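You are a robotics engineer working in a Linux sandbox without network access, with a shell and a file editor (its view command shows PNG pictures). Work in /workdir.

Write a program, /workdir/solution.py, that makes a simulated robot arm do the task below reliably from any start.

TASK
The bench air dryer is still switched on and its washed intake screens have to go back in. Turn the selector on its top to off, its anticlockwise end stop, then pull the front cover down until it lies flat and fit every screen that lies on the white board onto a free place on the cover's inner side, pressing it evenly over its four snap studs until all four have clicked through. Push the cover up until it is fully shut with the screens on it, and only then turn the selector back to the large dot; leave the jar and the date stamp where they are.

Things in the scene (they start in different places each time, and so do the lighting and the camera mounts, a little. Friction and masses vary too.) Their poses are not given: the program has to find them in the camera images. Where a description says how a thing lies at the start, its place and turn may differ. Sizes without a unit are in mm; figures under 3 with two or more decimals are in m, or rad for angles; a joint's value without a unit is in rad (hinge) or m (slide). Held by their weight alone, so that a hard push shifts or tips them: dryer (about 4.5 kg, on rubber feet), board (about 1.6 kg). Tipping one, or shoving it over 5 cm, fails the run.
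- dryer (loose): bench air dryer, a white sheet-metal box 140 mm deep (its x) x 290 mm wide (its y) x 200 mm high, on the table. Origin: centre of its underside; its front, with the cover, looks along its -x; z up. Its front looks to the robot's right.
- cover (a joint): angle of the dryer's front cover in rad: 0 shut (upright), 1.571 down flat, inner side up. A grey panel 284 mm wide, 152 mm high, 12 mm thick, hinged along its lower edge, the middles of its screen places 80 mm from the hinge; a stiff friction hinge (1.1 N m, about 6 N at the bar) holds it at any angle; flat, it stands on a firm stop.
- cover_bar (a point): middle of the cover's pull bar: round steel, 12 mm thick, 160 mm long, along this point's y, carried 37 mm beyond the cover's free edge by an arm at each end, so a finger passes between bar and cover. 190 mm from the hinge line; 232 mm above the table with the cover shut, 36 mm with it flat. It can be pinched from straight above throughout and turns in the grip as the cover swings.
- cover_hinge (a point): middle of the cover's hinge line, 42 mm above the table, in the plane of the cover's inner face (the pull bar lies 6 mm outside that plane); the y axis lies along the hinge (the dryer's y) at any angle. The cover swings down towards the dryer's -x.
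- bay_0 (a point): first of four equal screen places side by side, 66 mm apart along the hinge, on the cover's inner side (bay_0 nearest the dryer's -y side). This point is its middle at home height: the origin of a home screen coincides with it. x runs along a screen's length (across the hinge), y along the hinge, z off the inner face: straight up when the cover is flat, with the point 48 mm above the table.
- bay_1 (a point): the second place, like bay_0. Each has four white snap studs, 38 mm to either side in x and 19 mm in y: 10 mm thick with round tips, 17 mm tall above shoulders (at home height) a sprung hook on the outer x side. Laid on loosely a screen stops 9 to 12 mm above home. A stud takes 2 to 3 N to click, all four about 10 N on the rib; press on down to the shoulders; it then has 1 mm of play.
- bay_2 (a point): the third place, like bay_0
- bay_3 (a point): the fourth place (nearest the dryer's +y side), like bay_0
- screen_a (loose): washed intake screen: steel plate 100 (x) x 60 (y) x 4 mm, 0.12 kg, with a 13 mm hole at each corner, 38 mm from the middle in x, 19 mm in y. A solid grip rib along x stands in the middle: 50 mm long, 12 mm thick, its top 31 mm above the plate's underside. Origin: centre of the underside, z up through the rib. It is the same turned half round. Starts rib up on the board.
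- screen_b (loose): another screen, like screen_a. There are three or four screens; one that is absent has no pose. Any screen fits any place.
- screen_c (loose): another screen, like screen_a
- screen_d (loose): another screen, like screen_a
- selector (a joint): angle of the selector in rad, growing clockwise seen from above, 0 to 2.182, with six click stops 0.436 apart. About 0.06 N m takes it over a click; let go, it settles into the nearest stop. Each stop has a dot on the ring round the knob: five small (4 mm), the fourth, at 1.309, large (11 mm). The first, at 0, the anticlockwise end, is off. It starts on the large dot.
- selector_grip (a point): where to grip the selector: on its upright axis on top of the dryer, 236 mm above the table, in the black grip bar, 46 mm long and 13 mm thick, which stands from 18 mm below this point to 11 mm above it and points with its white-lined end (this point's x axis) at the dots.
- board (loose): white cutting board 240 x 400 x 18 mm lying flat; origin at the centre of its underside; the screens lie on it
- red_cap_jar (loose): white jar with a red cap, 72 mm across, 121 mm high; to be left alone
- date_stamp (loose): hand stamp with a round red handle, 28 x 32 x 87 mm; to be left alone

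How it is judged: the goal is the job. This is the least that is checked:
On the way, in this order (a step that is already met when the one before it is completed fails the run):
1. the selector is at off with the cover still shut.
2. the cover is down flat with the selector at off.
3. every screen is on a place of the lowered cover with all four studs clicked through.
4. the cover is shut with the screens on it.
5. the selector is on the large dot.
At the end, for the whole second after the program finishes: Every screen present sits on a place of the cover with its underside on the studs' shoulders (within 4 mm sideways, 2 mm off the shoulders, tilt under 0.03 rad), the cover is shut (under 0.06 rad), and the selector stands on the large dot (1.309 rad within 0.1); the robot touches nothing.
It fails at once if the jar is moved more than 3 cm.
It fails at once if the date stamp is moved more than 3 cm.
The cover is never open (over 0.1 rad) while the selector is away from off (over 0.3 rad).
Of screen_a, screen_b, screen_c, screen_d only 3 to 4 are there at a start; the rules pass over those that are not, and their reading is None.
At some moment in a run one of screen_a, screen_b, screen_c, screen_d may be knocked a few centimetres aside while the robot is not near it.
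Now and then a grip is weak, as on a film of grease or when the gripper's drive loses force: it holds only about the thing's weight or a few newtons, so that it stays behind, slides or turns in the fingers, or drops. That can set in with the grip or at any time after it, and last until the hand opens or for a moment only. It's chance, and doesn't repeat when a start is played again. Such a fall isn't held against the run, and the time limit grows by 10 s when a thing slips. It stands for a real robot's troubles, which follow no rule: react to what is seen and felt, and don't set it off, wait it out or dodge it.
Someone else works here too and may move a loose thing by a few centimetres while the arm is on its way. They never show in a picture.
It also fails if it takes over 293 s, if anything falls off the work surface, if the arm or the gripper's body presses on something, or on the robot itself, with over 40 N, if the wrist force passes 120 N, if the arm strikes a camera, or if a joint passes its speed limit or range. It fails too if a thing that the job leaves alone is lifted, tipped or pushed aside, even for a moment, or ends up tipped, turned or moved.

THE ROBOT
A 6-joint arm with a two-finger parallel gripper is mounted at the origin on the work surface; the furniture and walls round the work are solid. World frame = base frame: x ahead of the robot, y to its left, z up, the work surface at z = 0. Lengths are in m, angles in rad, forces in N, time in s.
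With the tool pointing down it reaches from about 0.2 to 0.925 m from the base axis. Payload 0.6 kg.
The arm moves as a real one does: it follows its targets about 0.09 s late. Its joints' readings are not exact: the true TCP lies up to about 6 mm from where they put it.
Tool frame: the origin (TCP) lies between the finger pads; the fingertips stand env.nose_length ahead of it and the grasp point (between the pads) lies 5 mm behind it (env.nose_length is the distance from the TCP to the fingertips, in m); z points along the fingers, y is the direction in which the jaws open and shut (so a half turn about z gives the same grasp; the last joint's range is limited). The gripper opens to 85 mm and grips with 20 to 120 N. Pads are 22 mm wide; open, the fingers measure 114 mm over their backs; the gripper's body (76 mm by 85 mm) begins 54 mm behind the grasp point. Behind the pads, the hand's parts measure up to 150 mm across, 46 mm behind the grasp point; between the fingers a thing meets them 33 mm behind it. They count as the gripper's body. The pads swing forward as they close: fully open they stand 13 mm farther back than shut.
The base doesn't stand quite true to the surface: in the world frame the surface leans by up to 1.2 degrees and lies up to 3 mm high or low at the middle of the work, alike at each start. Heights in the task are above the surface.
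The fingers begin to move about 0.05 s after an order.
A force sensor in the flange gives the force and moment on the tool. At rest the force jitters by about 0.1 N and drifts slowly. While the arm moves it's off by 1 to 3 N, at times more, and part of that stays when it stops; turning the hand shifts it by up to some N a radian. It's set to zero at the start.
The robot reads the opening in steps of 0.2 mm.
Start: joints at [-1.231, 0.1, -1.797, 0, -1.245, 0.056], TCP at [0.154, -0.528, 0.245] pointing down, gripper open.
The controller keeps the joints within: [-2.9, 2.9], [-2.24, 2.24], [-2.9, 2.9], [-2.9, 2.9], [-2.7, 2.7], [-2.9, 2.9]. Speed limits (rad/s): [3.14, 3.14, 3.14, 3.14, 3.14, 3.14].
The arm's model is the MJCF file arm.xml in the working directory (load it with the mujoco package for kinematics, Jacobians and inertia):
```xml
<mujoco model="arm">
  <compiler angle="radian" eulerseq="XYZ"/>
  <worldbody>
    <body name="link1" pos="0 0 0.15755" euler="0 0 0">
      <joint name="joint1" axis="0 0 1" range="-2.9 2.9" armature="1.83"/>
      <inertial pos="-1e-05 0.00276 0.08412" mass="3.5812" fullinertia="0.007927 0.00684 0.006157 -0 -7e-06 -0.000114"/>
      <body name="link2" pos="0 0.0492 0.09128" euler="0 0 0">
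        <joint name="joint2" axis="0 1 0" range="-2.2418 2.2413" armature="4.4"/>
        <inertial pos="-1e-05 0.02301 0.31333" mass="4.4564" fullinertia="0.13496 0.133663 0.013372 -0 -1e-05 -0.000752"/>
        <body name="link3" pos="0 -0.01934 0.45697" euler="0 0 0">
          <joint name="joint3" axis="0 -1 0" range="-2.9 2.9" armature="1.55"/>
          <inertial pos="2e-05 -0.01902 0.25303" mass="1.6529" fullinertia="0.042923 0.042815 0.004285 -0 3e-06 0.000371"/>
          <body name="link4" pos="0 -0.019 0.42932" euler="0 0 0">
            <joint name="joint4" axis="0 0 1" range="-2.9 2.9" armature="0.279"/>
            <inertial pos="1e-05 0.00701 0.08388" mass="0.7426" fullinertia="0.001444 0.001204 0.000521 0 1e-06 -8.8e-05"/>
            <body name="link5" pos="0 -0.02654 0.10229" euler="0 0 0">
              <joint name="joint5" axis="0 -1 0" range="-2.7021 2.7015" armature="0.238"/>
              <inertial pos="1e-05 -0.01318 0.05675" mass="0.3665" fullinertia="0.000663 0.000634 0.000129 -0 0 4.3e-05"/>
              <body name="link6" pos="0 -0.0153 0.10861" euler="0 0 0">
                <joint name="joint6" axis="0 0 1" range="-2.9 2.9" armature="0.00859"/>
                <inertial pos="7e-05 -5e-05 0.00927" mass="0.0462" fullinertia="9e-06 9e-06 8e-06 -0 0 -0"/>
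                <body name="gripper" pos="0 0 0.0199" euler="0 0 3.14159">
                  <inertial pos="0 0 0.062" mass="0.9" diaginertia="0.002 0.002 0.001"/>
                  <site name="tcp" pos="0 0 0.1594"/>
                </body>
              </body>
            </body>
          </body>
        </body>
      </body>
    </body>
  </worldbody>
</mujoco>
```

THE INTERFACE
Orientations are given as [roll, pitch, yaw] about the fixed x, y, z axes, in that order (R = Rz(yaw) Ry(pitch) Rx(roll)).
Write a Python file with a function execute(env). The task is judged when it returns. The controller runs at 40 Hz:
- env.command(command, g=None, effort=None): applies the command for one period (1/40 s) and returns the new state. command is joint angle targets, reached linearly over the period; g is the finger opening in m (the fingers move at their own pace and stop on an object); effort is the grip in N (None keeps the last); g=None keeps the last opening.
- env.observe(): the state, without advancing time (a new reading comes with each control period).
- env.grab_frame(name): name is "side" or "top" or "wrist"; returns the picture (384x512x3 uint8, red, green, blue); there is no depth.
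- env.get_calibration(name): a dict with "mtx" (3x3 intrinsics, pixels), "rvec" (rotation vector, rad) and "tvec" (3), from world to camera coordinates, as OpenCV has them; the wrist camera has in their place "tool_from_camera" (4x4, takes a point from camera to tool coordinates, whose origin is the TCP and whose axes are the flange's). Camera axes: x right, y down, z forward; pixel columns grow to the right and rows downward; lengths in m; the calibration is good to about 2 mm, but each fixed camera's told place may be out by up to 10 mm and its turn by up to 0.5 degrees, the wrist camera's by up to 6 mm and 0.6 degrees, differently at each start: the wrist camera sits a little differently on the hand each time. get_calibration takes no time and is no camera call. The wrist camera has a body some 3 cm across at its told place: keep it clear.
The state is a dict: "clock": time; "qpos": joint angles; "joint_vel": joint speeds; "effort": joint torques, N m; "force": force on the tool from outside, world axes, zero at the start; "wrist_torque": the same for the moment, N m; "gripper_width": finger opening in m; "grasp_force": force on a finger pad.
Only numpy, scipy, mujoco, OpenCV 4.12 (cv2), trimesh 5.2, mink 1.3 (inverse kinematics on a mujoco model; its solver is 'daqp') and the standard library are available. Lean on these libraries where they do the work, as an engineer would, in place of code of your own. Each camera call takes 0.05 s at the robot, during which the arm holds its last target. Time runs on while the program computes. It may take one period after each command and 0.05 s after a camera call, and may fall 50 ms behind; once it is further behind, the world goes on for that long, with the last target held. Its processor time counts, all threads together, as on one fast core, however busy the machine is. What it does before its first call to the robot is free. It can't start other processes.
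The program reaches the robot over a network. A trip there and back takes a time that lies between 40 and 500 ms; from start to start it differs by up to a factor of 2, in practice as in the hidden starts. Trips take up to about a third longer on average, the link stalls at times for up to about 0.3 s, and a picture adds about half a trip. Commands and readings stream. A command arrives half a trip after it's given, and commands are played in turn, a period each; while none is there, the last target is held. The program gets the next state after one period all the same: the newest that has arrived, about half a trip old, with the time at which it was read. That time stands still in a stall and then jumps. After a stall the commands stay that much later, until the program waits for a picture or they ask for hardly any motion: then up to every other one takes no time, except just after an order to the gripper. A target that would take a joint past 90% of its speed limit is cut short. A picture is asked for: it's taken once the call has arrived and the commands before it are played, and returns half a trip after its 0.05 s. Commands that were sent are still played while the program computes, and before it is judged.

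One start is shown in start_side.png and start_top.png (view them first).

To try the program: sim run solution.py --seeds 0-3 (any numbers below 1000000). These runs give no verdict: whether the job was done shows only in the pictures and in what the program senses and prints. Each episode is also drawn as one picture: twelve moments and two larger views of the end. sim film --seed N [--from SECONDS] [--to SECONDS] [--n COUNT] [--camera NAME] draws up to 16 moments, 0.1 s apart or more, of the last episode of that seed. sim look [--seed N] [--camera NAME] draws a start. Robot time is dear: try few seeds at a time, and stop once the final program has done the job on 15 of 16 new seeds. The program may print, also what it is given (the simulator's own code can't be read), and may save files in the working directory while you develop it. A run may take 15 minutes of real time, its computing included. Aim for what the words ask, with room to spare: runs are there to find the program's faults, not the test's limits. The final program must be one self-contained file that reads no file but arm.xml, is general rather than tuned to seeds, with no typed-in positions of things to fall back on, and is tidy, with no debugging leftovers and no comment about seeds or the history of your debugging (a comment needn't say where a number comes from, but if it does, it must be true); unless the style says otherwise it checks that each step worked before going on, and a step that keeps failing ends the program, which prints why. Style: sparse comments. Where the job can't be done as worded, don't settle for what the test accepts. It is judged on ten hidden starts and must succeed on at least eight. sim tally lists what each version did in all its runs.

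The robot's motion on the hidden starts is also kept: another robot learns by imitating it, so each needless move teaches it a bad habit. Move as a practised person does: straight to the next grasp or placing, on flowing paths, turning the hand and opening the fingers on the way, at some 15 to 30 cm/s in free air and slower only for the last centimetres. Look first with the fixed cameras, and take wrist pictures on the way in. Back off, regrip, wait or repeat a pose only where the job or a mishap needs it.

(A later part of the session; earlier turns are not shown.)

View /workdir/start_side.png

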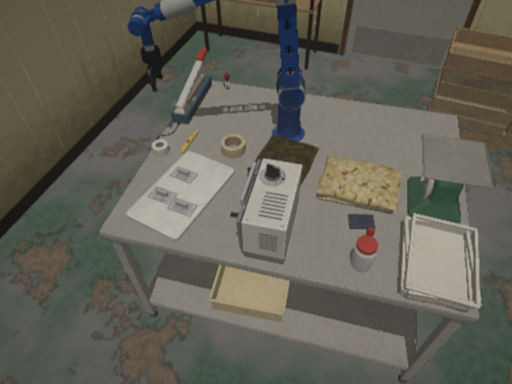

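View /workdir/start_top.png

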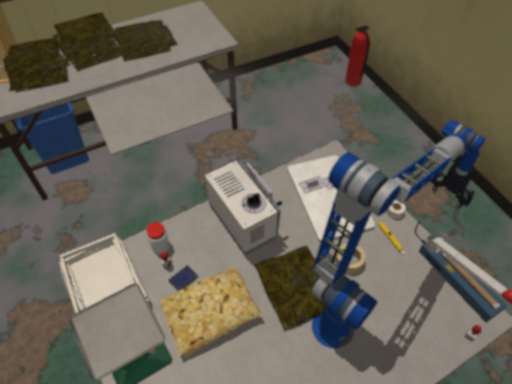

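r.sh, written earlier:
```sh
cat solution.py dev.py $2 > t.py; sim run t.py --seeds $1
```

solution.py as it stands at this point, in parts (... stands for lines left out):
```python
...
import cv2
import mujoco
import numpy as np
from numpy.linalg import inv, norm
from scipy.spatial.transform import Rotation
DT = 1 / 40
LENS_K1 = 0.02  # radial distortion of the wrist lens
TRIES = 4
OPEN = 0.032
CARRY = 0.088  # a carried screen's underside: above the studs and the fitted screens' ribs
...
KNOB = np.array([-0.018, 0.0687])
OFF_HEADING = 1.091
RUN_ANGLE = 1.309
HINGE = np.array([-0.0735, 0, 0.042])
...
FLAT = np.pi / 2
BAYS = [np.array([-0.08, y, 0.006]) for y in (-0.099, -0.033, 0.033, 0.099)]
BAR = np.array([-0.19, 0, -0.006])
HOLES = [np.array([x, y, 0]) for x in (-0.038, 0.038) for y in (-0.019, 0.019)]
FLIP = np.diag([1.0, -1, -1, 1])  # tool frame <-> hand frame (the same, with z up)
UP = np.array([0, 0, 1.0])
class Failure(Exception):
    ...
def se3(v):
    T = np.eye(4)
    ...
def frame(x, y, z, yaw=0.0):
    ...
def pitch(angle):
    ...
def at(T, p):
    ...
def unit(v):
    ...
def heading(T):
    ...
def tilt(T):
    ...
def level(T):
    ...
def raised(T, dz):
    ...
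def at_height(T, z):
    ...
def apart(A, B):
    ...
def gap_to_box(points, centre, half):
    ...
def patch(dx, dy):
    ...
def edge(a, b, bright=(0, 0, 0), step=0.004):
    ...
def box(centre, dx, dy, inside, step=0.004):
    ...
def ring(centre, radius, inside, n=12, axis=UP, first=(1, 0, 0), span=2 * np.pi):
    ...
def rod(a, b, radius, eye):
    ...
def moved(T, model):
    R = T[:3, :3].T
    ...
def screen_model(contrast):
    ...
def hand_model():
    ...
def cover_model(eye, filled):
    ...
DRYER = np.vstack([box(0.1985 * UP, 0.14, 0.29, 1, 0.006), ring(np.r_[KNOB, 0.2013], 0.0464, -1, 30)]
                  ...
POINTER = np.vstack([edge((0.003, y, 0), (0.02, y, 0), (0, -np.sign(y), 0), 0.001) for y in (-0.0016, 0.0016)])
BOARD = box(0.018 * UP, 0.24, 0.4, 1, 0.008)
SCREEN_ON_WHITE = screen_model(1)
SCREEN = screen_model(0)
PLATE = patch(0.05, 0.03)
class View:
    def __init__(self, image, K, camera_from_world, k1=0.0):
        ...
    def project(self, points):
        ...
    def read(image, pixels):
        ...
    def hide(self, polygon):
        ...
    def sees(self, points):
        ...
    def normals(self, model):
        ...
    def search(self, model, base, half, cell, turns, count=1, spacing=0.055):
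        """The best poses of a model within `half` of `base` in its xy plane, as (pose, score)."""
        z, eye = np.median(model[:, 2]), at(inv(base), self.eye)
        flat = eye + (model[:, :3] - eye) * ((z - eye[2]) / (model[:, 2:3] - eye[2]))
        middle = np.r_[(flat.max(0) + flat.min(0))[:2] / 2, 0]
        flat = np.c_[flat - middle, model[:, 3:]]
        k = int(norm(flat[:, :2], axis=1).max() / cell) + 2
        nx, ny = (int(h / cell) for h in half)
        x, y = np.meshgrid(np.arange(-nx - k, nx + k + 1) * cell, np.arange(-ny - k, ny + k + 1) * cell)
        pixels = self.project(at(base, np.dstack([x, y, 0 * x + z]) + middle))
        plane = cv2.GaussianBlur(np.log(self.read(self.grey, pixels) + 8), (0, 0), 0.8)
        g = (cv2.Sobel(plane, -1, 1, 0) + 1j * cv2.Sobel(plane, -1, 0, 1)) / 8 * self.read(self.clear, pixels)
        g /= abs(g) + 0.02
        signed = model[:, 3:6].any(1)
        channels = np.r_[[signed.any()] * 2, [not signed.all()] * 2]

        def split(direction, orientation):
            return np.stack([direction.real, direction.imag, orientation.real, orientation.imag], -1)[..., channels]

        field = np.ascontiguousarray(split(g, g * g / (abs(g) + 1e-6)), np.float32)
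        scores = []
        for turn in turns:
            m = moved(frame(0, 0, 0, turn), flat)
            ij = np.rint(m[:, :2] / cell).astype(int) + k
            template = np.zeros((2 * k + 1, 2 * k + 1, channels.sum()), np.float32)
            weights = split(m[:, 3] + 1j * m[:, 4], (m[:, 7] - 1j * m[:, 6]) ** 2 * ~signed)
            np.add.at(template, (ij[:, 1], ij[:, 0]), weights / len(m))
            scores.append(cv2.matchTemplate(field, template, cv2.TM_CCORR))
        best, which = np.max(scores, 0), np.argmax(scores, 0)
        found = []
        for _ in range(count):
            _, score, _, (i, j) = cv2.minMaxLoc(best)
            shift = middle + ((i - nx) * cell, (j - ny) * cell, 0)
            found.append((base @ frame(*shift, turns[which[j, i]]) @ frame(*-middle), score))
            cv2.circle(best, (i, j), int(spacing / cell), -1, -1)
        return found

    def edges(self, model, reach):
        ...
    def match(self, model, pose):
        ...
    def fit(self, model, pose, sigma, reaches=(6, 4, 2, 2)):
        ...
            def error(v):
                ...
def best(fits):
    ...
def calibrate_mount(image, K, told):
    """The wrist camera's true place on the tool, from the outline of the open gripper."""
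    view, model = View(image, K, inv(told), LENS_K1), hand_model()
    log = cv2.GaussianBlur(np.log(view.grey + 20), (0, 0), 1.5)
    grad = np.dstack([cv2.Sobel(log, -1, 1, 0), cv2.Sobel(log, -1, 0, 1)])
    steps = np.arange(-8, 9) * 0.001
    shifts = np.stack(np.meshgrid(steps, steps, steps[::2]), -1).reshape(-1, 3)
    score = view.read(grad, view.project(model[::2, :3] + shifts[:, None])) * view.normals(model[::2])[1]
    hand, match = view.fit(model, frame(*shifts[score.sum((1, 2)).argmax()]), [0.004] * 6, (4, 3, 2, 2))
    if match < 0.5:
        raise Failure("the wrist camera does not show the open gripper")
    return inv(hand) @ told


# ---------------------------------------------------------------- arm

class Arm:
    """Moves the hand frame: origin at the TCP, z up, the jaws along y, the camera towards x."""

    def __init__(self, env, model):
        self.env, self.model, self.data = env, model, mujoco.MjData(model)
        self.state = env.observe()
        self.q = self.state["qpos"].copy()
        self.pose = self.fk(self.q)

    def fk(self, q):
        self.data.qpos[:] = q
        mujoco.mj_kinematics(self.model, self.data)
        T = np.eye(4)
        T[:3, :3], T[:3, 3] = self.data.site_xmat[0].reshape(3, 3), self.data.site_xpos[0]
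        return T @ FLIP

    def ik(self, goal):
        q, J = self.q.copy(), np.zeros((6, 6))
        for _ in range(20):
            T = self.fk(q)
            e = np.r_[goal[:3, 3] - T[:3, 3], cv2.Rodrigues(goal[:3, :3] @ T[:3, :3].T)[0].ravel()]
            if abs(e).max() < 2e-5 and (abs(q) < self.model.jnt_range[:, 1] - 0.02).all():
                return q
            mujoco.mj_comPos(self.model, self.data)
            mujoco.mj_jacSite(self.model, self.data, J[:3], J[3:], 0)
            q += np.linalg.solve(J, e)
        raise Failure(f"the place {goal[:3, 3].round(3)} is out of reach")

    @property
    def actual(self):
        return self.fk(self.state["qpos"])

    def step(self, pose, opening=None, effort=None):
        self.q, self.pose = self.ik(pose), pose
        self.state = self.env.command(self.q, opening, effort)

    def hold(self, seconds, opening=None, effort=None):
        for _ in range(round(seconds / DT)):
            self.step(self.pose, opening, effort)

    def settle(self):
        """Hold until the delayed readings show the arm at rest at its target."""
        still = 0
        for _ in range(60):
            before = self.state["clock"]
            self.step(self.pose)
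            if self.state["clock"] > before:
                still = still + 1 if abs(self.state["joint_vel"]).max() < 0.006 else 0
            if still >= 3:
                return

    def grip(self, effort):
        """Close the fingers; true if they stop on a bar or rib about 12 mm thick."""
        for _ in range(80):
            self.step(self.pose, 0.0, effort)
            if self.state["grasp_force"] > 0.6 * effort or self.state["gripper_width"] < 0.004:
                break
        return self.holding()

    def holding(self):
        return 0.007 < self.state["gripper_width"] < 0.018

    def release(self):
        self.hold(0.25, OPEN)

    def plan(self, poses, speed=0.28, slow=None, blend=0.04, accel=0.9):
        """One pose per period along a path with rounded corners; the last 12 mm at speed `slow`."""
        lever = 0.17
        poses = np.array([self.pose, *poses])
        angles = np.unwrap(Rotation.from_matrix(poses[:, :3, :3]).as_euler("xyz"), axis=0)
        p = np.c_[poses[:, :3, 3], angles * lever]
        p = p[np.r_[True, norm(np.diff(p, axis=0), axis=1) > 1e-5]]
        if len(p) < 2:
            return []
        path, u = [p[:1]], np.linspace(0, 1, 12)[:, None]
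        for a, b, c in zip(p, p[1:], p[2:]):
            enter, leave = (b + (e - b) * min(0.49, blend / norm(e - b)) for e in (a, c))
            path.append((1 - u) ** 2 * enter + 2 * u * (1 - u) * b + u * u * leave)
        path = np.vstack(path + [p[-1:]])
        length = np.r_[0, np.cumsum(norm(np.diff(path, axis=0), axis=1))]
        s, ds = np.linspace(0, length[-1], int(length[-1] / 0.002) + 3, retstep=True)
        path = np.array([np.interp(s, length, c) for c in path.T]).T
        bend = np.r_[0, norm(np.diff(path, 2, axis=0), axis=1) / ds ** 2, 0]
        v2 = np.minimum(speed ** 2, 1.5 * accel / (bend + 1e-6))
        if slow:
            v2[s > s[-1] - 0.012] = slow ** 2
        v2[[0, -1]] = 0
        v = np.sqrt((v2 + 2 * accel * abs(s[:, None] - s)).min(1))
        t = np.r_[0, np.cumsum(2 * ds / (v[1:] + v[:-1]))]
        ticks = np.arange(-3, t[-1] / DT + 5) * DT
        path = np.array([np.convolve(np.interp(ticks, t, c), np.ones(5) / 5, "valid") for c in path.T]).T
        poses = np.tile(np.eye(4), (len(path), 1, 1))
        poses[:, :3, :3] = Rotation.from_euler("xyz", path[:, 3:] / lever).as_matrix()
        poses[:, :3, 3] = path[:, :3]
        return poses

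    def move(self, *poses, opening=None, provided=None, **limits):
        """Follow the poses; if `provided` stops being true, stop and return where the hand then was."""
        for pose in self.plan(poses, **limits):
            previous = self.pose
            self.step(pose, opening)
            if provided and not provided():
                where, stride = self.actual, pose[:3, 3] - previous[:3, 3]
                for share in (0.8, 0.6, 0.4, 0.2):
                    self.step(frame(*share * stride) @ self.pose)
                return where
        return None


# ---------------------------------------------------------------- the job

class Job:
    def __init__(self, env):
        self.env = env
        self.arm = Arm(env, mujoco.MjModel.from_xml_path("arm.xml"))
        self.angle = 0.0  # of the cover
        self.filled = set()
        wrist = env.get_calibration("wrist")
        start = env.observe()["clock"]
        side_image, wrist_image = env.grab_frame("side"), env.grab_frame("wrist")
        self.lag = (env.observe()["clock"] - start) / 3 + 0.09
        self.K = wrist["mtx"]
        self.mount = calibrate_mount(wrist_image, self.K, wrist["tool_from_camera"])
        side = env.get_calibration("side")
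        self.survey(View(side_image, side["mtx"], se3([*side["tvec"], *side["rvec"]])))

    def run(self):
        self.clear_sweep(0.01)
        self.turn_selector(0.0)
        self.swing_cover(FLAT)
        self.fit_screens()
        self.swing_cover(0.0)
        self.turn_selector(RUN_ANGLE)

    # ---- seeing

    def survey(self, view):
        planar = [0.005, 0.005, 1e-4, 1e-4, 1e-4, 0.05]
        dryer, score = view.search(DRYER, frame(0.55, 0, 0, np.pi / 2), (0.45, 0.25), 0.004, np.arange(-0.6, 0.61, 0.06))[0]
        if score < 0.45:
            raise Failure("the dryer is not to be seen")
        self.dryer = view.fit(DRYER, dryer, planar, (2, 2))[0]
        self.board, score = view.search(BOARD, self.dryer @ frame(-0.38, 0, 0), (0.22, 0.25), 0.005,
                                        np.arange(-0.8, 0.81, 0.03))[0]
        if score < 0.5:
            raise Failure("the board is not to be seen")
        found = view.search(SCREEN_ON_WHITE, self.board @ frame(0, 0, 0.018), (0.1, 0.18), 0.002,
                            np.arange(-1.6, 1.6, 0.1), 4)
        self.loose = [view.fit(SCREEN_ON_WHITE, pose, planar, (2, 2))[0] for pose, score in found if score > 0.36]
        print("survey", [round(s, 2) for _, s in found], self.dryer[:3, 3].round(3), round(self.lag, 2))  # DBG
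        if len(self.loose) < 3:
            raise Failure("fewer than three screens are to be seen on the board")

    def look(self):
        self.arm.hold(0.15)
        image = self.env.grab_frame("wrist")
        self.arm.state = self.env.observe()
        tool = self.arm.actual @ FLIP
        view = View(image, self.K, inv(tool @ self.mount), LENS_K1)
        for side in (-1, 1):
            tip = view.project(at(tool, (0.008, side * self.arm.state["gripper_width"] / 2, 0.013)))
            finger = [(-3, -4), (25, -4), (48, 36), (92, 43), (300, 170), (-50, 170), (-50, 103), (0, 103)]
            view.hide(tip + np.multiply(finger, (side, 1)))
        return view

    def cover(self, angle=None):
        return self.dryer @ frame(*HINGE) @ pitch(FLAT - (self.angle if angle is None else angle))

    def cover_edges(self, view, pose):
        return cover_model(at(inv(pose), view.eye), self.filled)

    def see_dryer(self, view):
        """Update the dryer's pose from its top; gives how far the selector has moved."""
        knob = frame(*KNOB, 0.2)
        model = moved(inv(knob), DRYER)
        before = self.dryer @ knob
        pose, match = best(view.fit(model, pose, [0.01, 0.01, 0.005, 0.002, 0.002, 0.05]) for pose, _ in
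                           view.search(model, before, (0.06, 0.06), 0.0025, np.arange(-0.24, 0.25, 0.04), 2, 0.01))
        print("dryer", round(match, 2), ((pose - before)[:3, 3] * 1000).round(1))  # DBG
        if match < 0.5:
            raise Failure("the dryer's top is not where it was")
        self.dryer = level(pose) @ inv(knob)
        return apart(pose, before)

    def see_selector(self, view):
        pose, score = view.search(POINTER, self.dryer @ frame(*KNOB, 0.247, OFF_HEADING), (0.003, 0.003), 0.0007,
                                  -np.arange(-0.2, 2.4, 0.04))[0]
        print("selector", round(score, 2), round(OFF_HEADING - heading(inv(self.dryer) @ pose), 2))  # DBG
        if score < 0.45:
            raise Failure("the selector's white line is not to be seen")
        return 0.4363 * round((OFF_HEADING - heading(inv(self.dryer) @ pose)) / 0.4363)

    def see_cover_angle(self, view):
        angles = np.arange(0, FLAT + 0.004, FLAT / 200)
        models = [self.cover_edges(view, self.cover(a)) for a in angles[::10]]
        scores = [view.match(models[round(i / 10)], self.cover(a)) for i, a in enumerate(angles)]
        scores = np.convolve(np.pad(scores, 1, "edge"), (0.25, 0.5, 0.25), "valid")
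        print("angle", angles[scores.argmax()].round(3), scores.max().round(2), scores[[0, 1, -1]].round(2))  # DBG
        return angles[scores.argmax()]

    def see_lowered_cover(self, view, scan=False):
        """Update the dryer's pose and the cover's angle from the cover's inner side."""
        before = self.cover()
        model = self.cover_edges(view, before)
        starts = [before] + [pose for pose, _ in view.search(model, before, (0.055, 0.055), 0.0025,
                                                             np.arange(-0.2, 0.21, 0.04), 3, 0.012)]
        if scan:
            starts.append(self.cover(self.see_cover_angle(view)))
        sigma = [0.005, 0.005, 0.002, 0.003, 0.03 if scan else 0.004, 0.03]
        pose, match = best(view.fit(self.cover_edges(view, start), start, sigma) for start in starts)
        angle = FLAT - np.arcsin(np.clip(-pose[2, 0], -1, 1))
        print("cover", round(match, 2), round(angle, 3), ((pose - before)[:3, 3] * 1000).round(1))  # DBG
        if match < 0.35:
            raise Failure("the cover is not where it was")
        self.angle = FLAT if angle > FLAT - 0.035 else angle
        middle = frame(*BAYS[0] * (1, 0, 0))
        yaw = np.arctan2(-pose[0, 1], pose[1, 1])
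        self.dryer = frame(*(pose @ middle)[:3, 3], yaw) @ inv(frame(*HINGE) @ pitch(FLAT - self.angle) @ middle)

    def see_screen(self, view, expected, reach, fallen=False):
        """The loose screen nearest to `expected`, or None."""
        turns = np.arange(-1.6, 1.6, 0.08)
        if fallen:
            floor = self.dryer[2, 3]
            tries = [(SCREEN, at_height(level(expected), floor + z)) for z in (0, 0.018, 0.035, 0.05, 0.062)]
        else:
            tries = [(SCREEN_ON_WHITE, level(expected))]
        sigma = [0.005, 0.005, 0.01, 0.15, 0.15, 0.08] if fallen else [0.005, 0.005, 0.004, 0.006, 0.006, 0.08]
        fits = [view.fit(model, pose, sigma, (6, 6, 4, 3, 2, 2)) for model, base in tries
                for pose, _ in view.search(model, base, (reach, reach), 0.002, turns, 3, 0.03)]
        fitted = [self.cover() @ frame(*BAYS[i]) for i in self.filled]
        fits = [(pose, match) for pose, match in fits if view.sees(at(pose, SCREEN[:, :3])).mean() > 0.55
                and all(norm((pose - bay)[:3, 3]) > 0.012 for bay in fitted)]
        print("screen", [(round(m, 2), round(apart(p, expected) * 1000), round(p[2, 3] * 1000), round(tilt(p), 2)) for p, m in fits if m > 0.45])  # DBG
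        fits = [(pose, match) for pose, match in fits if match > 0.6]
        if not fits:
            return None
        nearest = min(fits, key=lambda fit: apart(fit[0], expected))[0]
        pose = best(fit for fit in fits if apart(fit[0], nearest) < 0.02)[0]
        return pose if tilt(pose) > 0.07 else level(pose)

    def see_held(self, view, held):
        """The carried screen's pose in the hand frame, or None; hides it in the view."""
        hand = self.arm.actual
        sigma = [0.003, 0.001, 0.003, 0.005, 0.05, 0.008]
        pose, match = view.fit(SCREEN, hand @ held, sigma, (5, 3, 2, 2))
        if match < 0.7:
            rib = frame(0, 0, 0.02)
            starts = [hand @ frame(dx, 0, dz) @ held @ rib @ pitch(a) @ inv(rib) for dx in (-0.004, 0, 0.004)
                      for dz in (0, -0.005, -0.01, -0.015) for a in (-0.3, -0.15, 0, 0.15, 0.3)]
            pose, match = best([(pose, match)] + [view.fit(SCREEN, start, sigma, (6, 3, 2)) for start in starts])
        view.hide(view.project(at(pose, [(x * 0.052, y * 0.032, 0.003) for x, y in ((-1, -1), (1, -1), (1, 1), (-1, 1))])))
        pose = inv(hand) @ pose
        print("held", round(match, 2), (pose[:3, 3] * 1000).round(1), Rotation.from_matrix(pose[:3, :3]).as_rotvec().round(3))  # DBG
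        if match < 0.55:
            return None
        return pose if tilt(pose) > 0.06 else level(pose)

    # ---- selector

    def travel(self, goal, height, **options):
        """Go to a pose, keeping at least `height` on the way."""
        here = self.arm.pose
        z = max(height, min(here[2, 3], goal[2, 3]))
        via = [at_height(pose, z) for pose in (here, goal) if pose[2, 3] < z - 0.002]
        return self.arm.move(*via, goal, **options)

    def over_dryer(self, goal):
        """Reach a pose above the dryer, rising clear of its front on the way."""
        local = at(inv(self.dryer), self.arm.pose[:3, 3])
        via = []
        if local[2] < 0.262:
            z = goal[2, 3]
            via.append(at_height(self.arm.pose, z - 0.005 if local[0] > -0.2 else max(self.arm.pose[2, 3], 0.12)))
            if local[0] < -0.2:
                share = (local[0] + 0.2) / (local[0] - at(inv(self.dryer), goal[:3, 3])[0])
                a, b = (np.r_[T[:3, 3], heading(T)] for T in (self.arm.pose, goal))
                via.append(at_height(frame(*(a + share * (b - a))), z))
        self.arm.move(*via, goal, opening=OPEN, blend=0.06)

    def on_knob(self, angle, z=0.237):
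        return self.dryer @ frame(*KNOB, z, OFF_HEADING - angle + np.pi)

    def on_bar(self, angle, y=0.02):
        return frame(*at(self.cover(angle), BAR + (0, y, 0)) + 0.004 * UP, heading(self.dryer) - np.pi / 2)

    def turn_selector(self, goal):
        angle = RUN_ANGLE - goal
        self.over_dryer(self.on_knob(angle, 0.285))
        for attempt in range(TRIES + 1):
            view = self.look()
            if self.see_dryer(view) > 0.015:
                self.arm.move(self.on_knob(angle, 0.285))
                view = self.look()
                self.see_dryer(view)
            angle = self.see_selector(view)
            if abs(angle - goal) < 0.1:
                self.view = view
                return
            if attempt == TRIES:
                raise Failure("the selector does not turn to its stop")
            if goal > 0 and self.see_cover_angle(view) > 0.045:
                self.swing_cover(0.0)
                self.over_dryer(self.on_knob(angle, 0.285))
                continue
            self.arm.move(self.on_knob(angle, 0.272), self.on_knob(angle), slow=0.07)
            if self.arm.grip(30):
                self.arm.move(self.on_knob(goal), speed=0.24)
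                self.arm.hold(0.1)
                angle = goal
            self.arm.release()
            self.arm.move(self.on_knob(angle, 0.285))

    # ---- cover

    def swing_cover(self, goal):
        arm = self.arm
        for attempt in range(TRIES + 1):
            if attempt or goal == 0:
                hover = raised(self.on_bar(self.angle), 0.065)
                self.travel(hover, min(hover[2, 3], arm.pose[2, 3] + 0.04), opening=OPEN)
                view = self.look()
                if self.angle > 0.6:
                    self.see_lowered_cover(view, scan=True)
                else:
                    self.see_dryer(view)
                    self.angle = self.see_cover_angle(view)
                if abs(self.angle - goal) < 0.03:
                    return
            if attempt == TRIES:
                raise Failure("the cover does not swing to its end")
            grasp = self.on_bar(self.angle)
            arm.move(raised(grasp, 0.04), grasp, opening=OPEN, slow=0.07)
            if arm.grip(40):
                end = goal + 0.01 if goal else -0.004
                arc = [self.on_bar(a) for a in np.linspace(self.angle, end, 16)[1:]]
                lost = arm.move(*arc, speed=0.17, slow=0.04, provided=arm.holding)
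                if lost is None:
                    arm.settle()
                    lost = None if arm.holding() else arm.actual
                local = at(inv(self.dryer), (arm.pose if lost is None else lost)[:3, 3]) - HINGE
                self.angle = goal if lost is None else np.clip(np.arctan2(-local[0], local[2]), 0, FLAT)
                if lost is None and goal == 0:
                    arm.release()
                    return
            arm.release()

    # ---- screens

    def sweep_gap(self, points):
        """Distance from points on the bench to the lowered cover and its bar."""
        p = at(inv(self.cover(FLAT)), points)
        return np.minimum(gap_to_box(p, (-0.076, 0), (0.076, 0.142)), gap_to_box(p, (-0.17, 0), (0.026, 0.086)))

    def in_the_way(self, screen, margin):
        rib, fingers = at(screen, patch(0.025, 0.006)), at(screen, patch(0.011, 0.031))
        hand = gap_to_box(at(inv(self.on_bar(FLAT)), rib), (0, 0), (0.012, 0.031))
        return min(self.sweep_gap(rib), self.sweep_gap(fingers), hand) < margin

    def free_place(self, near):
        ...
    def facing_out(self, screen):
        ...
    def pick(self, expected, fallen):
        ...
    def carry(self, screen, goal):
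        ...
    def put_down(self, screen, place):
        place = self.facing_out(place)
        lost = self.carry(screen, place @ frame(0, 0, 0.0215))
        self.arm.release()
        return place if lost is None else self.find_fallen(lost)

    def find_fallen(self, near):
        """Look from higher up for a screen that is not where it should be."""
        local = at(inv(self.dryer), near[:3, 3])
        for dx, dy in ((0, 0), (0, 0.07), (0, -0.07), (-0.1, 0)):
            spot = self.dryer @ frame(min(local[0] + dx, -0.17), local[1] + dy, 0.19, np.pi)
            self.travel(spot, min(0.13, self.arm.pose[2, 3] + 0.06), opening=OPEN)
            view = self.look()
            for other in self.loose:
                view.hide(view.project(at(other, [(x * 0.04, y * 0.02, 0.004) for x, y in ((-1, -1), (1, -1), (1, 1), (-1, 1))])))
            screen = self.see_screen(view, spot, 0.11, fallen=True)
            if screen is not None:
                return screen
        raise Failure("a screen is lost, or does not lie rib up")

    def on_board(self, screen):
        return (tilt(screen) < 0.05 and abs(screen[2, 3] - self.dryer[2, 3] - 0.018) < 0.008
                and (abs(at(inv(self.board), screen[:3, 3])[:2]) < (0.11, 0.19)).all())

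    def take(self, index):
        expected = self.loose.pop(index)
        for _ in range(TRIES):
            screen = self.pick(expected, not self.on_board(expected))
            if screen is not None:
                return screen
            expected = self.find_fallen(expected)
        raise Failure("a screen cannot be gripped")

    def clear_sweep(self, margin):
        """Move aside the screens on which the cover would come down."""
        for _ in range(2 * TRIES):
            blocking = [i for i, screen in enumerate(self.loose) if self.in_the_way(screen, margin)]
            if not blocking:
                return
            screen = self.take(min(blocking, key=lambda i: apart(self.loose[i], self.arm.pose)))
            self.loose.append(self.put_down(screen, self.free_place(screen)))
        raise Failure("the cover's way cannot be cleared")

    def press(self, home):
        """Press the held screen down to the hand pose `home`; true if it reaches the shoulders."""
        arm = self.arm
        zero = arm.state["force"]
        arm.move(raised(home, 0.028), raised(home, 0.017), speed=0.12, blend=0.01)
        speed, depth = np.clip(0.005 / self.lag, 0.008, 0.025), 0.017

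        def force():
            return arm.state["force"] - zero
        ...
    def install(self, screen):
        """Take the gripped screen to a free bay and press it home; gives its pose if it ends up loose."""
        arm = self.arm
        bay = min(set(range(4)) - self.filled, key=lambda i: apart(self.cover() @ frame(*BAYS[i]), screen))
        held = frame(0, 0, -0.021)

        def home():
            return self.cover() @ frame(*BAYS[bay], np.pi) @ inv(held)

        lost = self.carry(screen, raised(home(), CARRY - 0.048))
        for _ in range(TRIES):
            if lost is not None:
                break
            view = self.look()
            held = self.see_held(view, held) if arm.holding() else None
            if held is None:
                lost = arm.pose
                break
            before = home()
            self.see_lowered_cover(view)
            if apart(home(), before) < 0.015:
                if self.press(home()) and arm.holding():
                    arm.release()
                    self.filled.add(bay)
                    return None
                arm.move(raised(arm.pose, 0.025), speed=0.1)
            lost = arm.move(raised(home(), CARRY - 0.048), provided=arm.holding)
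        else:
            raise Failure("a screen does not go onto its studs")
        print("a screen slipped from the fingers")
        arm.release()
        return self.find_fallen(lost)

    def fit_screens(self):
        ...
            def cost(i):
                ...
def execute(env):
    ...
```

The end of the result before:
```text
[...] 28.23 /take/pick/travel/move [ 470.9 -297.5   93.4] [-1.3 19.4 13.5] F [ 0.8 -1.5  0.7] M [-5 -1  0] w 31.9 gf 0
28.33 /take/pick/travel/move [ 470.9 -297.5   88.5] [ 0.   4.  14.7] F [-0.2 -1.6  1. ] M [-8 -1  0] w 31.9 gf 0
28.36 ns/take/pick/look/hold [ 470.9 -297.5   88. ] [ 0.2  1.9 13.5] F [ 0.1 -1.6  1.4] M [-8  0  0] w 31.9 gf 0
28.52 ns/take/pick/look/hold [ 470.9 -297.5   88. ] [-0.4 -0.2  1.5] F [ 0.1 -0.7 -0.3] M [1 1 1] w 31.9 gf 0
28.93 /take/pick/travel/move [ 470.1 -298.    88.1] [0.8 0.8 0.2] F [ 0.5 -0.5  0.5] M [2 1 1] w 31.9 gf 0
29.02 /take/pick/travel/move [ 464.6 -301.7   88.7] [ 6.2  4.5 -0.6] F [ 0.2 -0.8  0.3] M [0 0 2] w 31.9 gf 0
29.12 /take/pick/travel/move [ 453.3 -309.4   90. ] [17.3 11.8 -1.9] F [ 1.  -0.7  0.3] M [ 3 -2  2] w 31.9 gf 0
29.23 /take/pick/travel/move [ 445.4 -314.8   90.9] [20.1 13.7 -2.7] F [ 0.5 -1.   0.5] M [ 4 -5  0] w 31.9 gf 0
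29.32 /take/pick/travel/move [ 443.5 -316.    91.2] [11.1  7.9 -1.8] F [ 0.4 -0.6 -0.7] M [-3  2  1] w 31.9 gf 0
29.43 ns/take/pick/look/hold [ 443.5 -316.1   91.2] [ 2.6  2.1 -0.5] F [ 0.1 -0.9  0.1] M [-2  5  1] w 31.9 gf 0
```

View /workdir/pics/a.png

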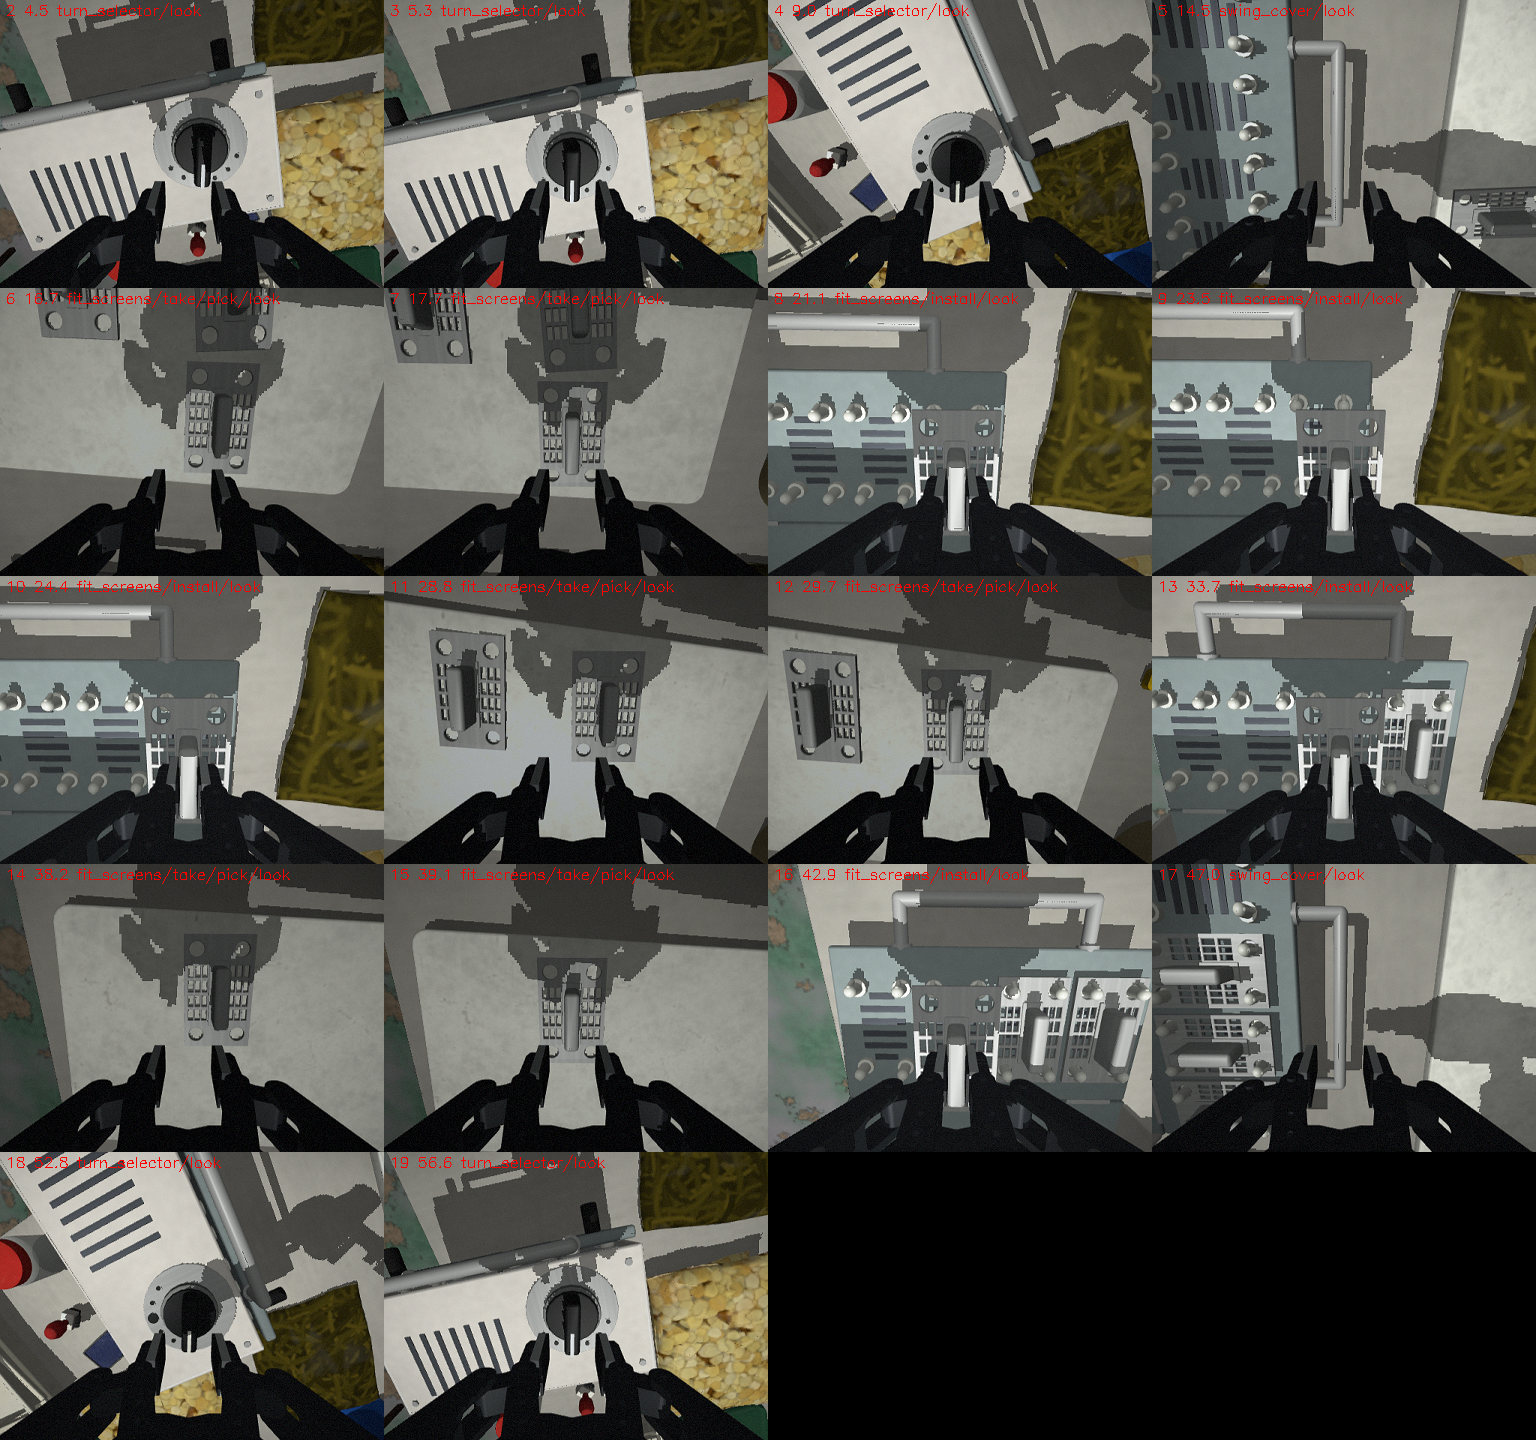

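```bash
cd /workdir; python - <<'E'
s=open('solution.py').read()
def R(a,b):
    global s
    assert s.count(a)==1,(s.count(a),a)
    s=s.replace(a,b)
def between(a,b,new):
    global s
    i=s.index(a);j=s.index(b,i);s=s[:i]+new+s[j:]
R("""        middle = np.r_[(flat.max(0) + flat.min(0))[:2] / 2, 0]
        flat = np.c_[flat - middle, model[:, 3:]]
""","        flat = np.c_[flat, model[:, 3:]]\n")
R("0 * x + z]) + middle))","0 * x + z])))")
R("""            shift = middle + ((i - nx) * cell, (j - ny) * cell, 0)
            found.append((base @ frame(*shift, turns[which[j, i]]) @ frame(*-middle), score))
""","            found.append((base @ frame((i - nx) * cell, (j - ny) * cell, 0, turns[which[j, i]]), score))\n")
R("""        pose, match = best(view.fit(model, pose, [0.01, 0.01, 0.005, 0.002, 0.002, 0.05]) for pose, _ in
                           view.search(model, before, (0.06, 0.06), 0.0025, np.arange(-0.24, 0.25, 0.04), 2, 0.01))
""","""        found = view.search(DRYER, self.dryer, (0.07, 0.07), 0.0025, np.arange(-0.24, 0.25, 0.04), 2, 0.01)
        pose, match = best(view.fit(model, pose @ knob, [0.01, 0.01, 0.005, 0.002, 0.002, 0.05]) for pose, _ in found)
""")
R("""        model = self.cover_edges(view, before)
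        starts = [before] + [pose for pose, _ in view.search(model, before, (0.055, 0.055), 0.0025,
                                                             np.arange(-0.2, 0.21, 0.04), 3, 0.012)]
""","""        middle = frame(BAYS[0][0], 0, 0)
        found = view.search(moved(inv(middle), self.cover_edges(view, before)), before @ middle, (0.055, 0.055),
                            0.0025, np.arange(-0.2, 0.21, 0.04), 3, 0.012)
        starts = [before] + [pose @ inv(middle) for pose, _ in found]
""")
R("        middle = frame(*BAYS[0] * (1, 0, 0))\n","")
R("FLAT - 0.035 else","FLAT - 0.05 else")
R("speed=0.28, slow=None, blend","speed=0.28, slow=None, last=0.012, blend")
R("the last 12 mm at speed","its `last` stretch at speed")
R("s[-1] - 0.012]","s[-1] - last]")
R("(0.8, 0.6, 0.4, 0.2)","(0.75, 0.5, 0.25)")
R("""        self.filled = set()
""","""        self.filled = set()
        self.rough = True  # the screens' places come from the side camera alone
""")
R("""        self.turn_selector(0.0)
        self.swing_cover(FLAT)
""","""        self.check_screens(self.turn_selector(0.0))
        self.swing_cover(FLAT, look=self.clear_sweep(0.002))
""")
R("self.swing_cover(0.0)\n        self.turn","self.swing_cover(0.0)\n        self.turn")
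between("    # ---- selector\n","    def on_knob",'''    def check_screens(self, view):
        """Update the screens in front of the cover from a picture taken above the dryer."""
        for i, expected in enumerate(self.loose):
            if self.sweep_gap(at(expected, PLATE)) < 0.05:
                screen = self.see_screen(view, expected, 0.04)
                if screen is not None:
                    self.loose[i] = screen

    # ---- moving

    def travel(self, goal, height=0.0, blend=0.03):
        """Take the open hand to a pose, at `height` or more on the way and round the dryer's front."""
        here = self.arm.pose
        z = max(height, min(here[2, 3], goal[2, 3]))
        route = [here] + [at_height(pose, z) for pose in (here, goal) if pose[2, 3] < z - 0.002] + [goal]
        (x0, _, z0), (x1, _, z1) = at(inv(self.dryer), [here[:3, 3], goal[:3, 3]])
        if max(z0, z1) > 0.27 and min(z0, z1) < 0.25 and min(x0, x1) < -0.2 < max(x0, x1):
            a, b = (np.r_[pose[:3, 3], heading(pose)] for pose in (here, goal))
            corner = at_height(frame(*a + (b - a) * (x0 + 0.2) / (x0 - x1)), max(a[2], b[2]))
            route.insert(len(route) - 1 if z1 > z0 else 1, corner)
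            blend = 0.06
        self.arm.move(*route[1:], opening=OPEN, blend=blend)

    def grasp(self, pose, depth, effort):
        """Lower the open fingers `depth` round a bar or rib and close them; backs off if that goes wrong."""
        arm, zero = self.arm, self.arm.state["force"]

        def free():
            return arm.state["force"][2] - zero[2] < 10

        landed = arm.move(pose @ frame(0, 0, depth + 0.012), pose, opening=OPEN, provided=free, blend=0.015,
                          slow=min(0.06, 0.012 / self.lag), last=depth)
        if landed is None:
            if arm.grip(effort) and norm(arm.state["force"] - zero) < 22:
                return True
            arm.release()
        print("the fingers missed their grip")
        arm.move(pose @ frame(0, 0, depth + 0.012))
        return False

    # ---- selector

''')
between("    def on_knob","    def on_bar",'''    def on_knob(self, angle, z=0.243):
        return self.dryer @ frame(*KNOB, z, OFF_HEADING - angle + np.pi)

''')
between("    def turn_selector","    # ---- screens",'''    def turn_selector(self, goal):
        """Gives the picture that shows the selector at its goal."""
        arm, angle = self.arm, RUN_ANGLE - goal
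        for attempt in range(TRIES + 1):
            self.travel(self.on_knob(angle, 0.288), 0.28 if arm.pose[2, 3] > 0.2 and self.near_dryer() else 0.1)
            view = self.look()
            self.see_dryer(view)
            angle = self.see_selector(view)
            if abs(angle - goal) < 0.1:
                return view
            if attempt == TRIES:
                raise Failure("the selector does not turn to its stop")
            if goal > 0 and angle < 0.1:
                self.angle = self.see_cover_angle(view)
                if self.angle > 0.04:
                    self.swing_cover(0.0, look=False)
                    continue
            if self.grasp(self.on_knob(angle), 0.018, 30):
                zero = arm.state["force"]
                arm.move(self.on_knob(goal), speed=0.24, provided=lambda: norm(arm.state["force"] - zero) < 25)
                arm.hold(0.1)
                arm.release()
                angle = OFF_HEADING - heading(inv(self.dryer) @ arm.pose @ frame(0, 0, 0, np.pi))

    def near_dryer(self):
        return at(inv(self.dryer), self.arm.pose[:3, 3])[0] > -0.2

    # ---- cover

    def swing_cover(self, goal, look=True):
        arm = self.arm
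        for attempt in range(TRIES + 1):
            if look or attempt:
                hover = raised(self.on_bar(self.angle), 0.07 if self.angle > 0.6 else 0.05)
                self.travel(hover, hover[2, 3] if self.angle > 0.1 or self.near_dryer() else 0.1)
                view = self.look()
                if self.angle > 0.6:
                    self.see_lowered_cover(view, scan=True)
                else:
                    self.see_dryer(view)
                    self.angle = self.see_cover_angle(view)
                if abs(self.angle - goal) < 0.03:
                    return
            if attempt == TRIES:
                raise Failure("the cover does not swing to its end")
            if not self.grasp(self.on_bar(self.angle), 0.022 if self.angle < 0.6 else 0.016, 40):
                continue
            zero = arm.state["force"]

            def following():
                return arm.holding() and norm(arm.state["force"] - zero) < 35

            end = goal + 0.01 if goal else -0.004
            arc = [self.on_bar(a) for a in np.linspace(self.angle, end, 16)[1:]]
            lost = arm.move(*arc, speed=0.17, slow=0.04, provided=following)
            if lost is None:
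                arm.settle()
                lost = None if following() else arm.actual
            arm.release()
            if lost is None:
                self.angle = goal
                if goal == 0:
                    return
            else:
                print("the cover did not follow the hand")
                x, _, z = at(inv(self.dryer), lost[:3, 3]) - HINGE
                self.angle = np.clip(np.arctan2(-x, z), 0, FLAT)

''')
between("    def pick(","    def carry",'''    def pick(self, expected):
        """Look at a screen from just above; gives its pose, or None if it is not there."""
        fallen = not self.on_board(expected)
        hover = self.facing_out(level(expected)) @ frame(0 if fallen else -0.015, 0, 0.08 if fallen else 0.07)
        over_cover = self.angle > 1 and min(self.sweep_gap(p[None, :3, 3]) for p in (self.arm.pose, hover)) < 0.03
        self.travel(hover, 0.11 if over_cover else 0.08)
        screen = self.see_screen(self.look(), expected, 0.065, fallen)
        if screen is not None and self.rough:
            shift = frame(*(screen - expected)[:2, 3], 0)
            self.loose, self.board, self.rough = [shift @ other for other in self.loose], shift @ self.board, False
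        return screen

''')
R("    def pick(","    def inspect(")
between("    def take(","    def clear_sweep",'''    def take(self, index):
        """Grip a screen by its rib; gives its pose."""
        expected = self.loose.pop(index)
        for _ in range(TRIES):
            screen = self.inspect(expected)
            if screen is None:
                expected = self.find_fallen(expected)
                continue
            for i, other in enumerate(self.loose):
                if apart(other, screen) < min(0.045, apart(expected, screen)):
                    self.loose[i] = expected
            expected = self.facing_out(screen)
            if self.grasp(expected @ frame(0, 0, 0.021), 0.024, 60):
                return expected
        raise Failure("a screen cannot be gripped")

    def fell(self, hand):
        """Where to look for a screen that left the fingers with the hand at this pose."""
        print("a screen slipped from the fingers")
        x, y, _ = at(inv(self.dryer), hand[:3, 3])
        return self.dryer @ frame(min(x, -0.155), y, 0.04, heading(inv(self.dryer) @ hand))

''')
R("return place if lost is None else self.find_fallen(lost)","return place if lost is None else self.fell(lost)")
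R("""        print("a screen slipped from the fingers")
        arm.release()
        return self.find_fallen(lost)""","""        arm.release()
        return self.fell(lost)""")
R("min(0.13, self.arm.pose[2, 3] + 0.06), opening=OPEN)","0.12)")
R('''would come down."""
        for _ in range(2 * TRIES):''','''would come down; true if there were any."""
        for count in range(2 * TRIES):''')
R("""            if not blocking:
                return
""","""            if not blocking:
                return count > 0
""")
open('solution.py','w').write(s)
E
sh r.sh 0-1; sh r.sh 3-4
```

```text
seed 0: ran (58.23 s, 2.68 s of it while the program computed)
  peaks (forces smoothed over 0.04 s; joint_speed as a share of its limit): {'wrist_N': 25.2, 'joint_speed': 0.51}
  printed:
    id 6957
    survey [0.51, 0.43, 0.42, 0.17] [0.514 0.067 0.   ] 0.22
    screen [(np.float64(0.92), 11, 20, np.float64(0.0))]
    screen [(np.float64(0.88), 1, 21, np.float64(0.0))]
    dryer 0.93 [ 4.5 -8.2 -0.5]
    selector 0.96 1.28
    dryer 0.95 [-0.3 -0.1  0.2]
    selector 0.96 0.04
    screen []
    screen [(np.float64(0.77), 4, 19, np.float64(0.0))]
    screen []
    angle 1.508 0.63 [0.   0.   0.24]
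    cover 0.92 1.559 [-0.5  2.3  0.1]
    screen [(np.float64(0.94), 1, 21, np.float64(0.0))]
    held 0.86 [ -0.4   0.1 -21. ] [ 0.    -0.01   0.004]
    cover 0.92 1.565 [ 0.6 -0.7  0.7]
    press -1.4 0.5 [-2.8  1.  15. ]
    press -2.1 0.5 [-3.1  0.5 15.1]
    screen [(np.float64(0.92), 3, 20, np.float64(0.0))]
    held 0.75 [ -0.3   0.2 -20.7] [-0.    -0.013  0.002]
    cover 0.82 1.572 [-0.9  0.   0. ]
    press -1.4 0.1 [-3.1  1.3 17.2]
    screen [(np.float64(0.94), 1, 21, np.float64(0.0))]
    held 0.6 [ -0.1   0.2 -21. ] [-0.    -0.011 -0.001]
    cover 0.86 1.567 [ 0.2 -0.3 -0.7]
    press -1.4 0.4 [-4.4  1.  16.7]
    angle 1.571 0.57 [0.   0.   0.57]
    cover 0.84 1.559 [-0.2  0.9 -2.3]
    dryer 0.94 [ 0.4 -1.5 -0.9]
    selector 0.96 0.04
    angle 0.016 0.42 [0.17 0.25 0.08]
    dryer 0.95 [ 0.3 -0.3  0.6]
    selector 0.96 1.32
    done: the screens are in, the cover is shut, the selector is on the large dot
seed 1: ran (59.78 s, 2.82 s of it while the program computed)
  peaks (forces smoothed over 0.04 s; joint_speed as a share of its limit): {'wrist_N': 25.09, 'joint_speed': 0.51}
  printed:
    id 4901
    survey [0.55, 0.47, 0.42, 0.19] [0.539 0.099 0.   ] 0.19
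    screen [(np.float64(0.84), 5, 20, np.float64(0.0))]
    dryer 0.95 [ 2.6 -2.6  0. ]
    selector 0.96 1.32
    dryer 0.92 [-0.9  0.1 -0.8]
    selector 0.96 -0.04
    screen []
    screen [(np.float64(0.79), 5, 21, np.float64(0.0)), (np.float64(0.45), 34, 19, np.float64(0.0))]
    angle 1.508 0.57 [0.   0.   0.24]
    cover 0.9 1.563 [0.3 2.2 1.1]
    screen [(np.float64(0.85), 1, 21, np.float64(0.0))]
    held 0.94 [ -0.7   0.1 -21.3] [-0.   -0.01 -0.  ]
    cover 0.85 1.57 [-0.1 -0.8  0.8]
    press -1.1 0.1 [-2.8  0.6 12.5]
    press -1.9 0.1 [-3.6  0.8 14.3]
    press -2.6 -0.0 [-4.5  0.7 17.3]
    screen [(np.float64(0.78), 4, 20, np.float64(0.0))]
    held 0.76 [ -0.2   0.2 -20.8] [ 0.    -0.015  0.   ]
    cover 0.77 1.575 [-0.4 -0.  -0.2]
    press -1.1 0.6 [-3.9  1.5 16.8]
    screen [(np.float64(0.9), 1, 21, np.float64(0.0))]
    held 0.79 [ -0.3   0.  -21.2] [-0.    -0.011 -0.001]
    cover 0.86 1.568 [ 0.8  0.5 -0.6]
    press -1.1 1.3 [-3.1  0.9 15.8]
    angle 1.571 0.81 [0.   0.   0.81]
    cover 0.85 1.564 [-0.3  0.2 -1.1]
    dryer 0.95 [-0.8 -1.4 -1.6]
    selector 0.96 -0.04
    angle 0.071 0.38 [0.25 0.2  0.06]
    dryer 0.94 [-0.   0.1 -0.2]
    selector 0.96 -0.04
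    angle 0.063 0.36 [0.24 0.2  0.01]
    dryer 0.93 [ 0.   0.1 -0.2]
    selector 0.96 -0.04
    angle 0.016 0.34 [0.23 0.28 0.01]
    dryer 0.94 [0.9 0.  1.4]
    selector 0.96 1.32
    done: the screens are in, the cover is shut, the selector is on the large dot
seed 0 drawn, picture: /workdir/pics/film_18_0.png
seed 1 drawn, picture: /workdir/pics/film_18_1.png
2 run
seed 3: ran (55.85 s, 2.83 s of it while the program computed)
  peaks (forces smoothed over 0.04 s; joint_speed as a share of its limit): {'wrist_N': 30.65, 'joint_speed': 0.51}; upsets: ['dryer was moved 25 mm at 3.9 s', 'screen_d knocked at 29.9 s']
  printed:
    id 4822
    survey [0.5, 0.5, 0.49, 0.19] [ 0.544  0.199 -0.   ] 0.24
    dryer 0.56 [-13.3  13.1   0.8]
    selector 0.96 1.28
    dryer 0.94 [-1.1  3.1 -1.5]
    selector 0.96 -0.0
    angle 1.5 0.46 [0.   0.   0.21]
    cover 0.81 1.565 [1.3 2.3 1.6]
    screen [(np.float64(0.83), 7, 21, np.float64(0.0))]
    held 0.94 [  0.2   0.1 -20.9] [ 0.    -0.008 -0.003]
    cover 0.88 1.569 [ 0.  -1.   0.2]
    press -1.4 -0.0 [-2.7 -0.8 13. ]
    press -2.2 -0.1 [-3.4 -0.9 15. ]
    screen [(np.float64(0.76), 1, 22, np.float64(0.0))]
    held 0.88 [ -0.3   0.  -20.9] [-0.    -0.009 -0.003]
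    cover 0.8 1.567 [ 0.8  0.4 -1.2]
    press -1.4 1.2 [-6.  -1.5 17.7]
    screen []
    screen [(np.float64(0.84), 72, 20, np.float64(0.04)), (np.float64(0.84), 72, 21, np.float64(0.03)), (np.float64(0.84), 71, 23, np.float64(0.03)), (np.float64(0.51), 55, 44, np.float64(0.14)), (np.float64(0.46), 51, 52, np.float64(0.11))]
    screen [(np.float64(0.81), 1, 21, np.float64(0.0))]
    held 0.79 [ -0.3   0.1 -21.2] [-0.    -0.007 -0.003]
    cover 0.71 1.571 [-1.  -0.9  0.7]
    press -1.4 -0.0 [-2.7 -0.  15.3]
    angle 1.547 0.45 [0.   0.   0.32]
    cover 0.76 1.562 [ 0.8  1.6 -1.6]
    dryer 0.93 [-2.9 -1.2 -1.6]
    selector 0.96 0.0
    angle 0.016 0.61 [0.25 0.51 0.05]
    dryer 0.93 [ 1.3 -0.4  1.1]
    selector 0.96 1.32
    done: the screens are in, the cover is shut, the selector is on the large dot
seed 4: ran (51.21 s, 2.28 s of it while the program computed)
  peaks (forces smoothed over 0.04 s; joint_speed as a share of its limit): {'wrist_N': 25.6, 'joint_speed': 0.51}
  printed:
    id 3030
    survey [0.46, 0.39, 0.37, 0.21] [ 0.548  0.164 -0.   ] 0.2
    dryer 0.97 [ 2.6  3.4 -0.4]
    selector 0.95 1.32
    dryer 0.92 [-1.8 -1.  -2.4]
    selector 0.96 0.04
    angle 1.516 0.55 [0.   0.   0.24]
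    cover 0.87 1.559 [-0.2  1.1  1.9]
    screen [(np.float64(0.74), 6, 21, np.float64(0.0))]
    held 0.94 [ -0.1   0.1 -21.3] [-0.    -0.001  0.004]
    cover 0.89 1.575 [0.7 1.  0.6]
    press -1.4 -1.0 [ 1.3 -1.4  2. ]
    press -3.4 -3.3 [-1.3 -0.1  7.5]
    press -4.8 -3.9 [-3.8  0.2 13.7]
    press -5.5 -4.0 [-4.4 -0.6 17.3]
    screen [(np.float64(0.81), 1, 21, np.float64(0.0))]
    held 0.9 [ -0.1   0.1 -21.2] [ 0.    -0.002  0.003]
    cover 0.84 1.574 [-0.4 -0.6  0.8]
    press -1.4 0.7 [-3.8  0.4 17.1]
    screen [(np.float64(0.74), 2, 21, np.float64(0.0))]
    held 0.86 [  0.2  -0.1 -20.6] [ 0.    -0.009  0.004]
    cover 0.78 1.574 [ 0.8  0.  -0.2]
    press -1.4 1.7 [-4.2 -1.  15.8]
    angle 1.571 0.51 [0.   0.   0.51]
    cover 0.77 1.563 [-1.3 -0.7 -1.7]
    dryer 0.9 [-0.5 -0.9 -2.3]
    selector 0.95 0.04
    angle 0.016 0.59 [0.35 0.47 0.13]
    dryer 0.97 [1.6 0.8 2.4]
    selector 0.95 1.28
    done: the screens are in, the cover is shut, the selector is on the large dot
seed 3 drawn, picture: /workdir/pics/film_20_3.png
seed 4 drawn, picture: /workdir/pics/film_20_4.png
2 run
```

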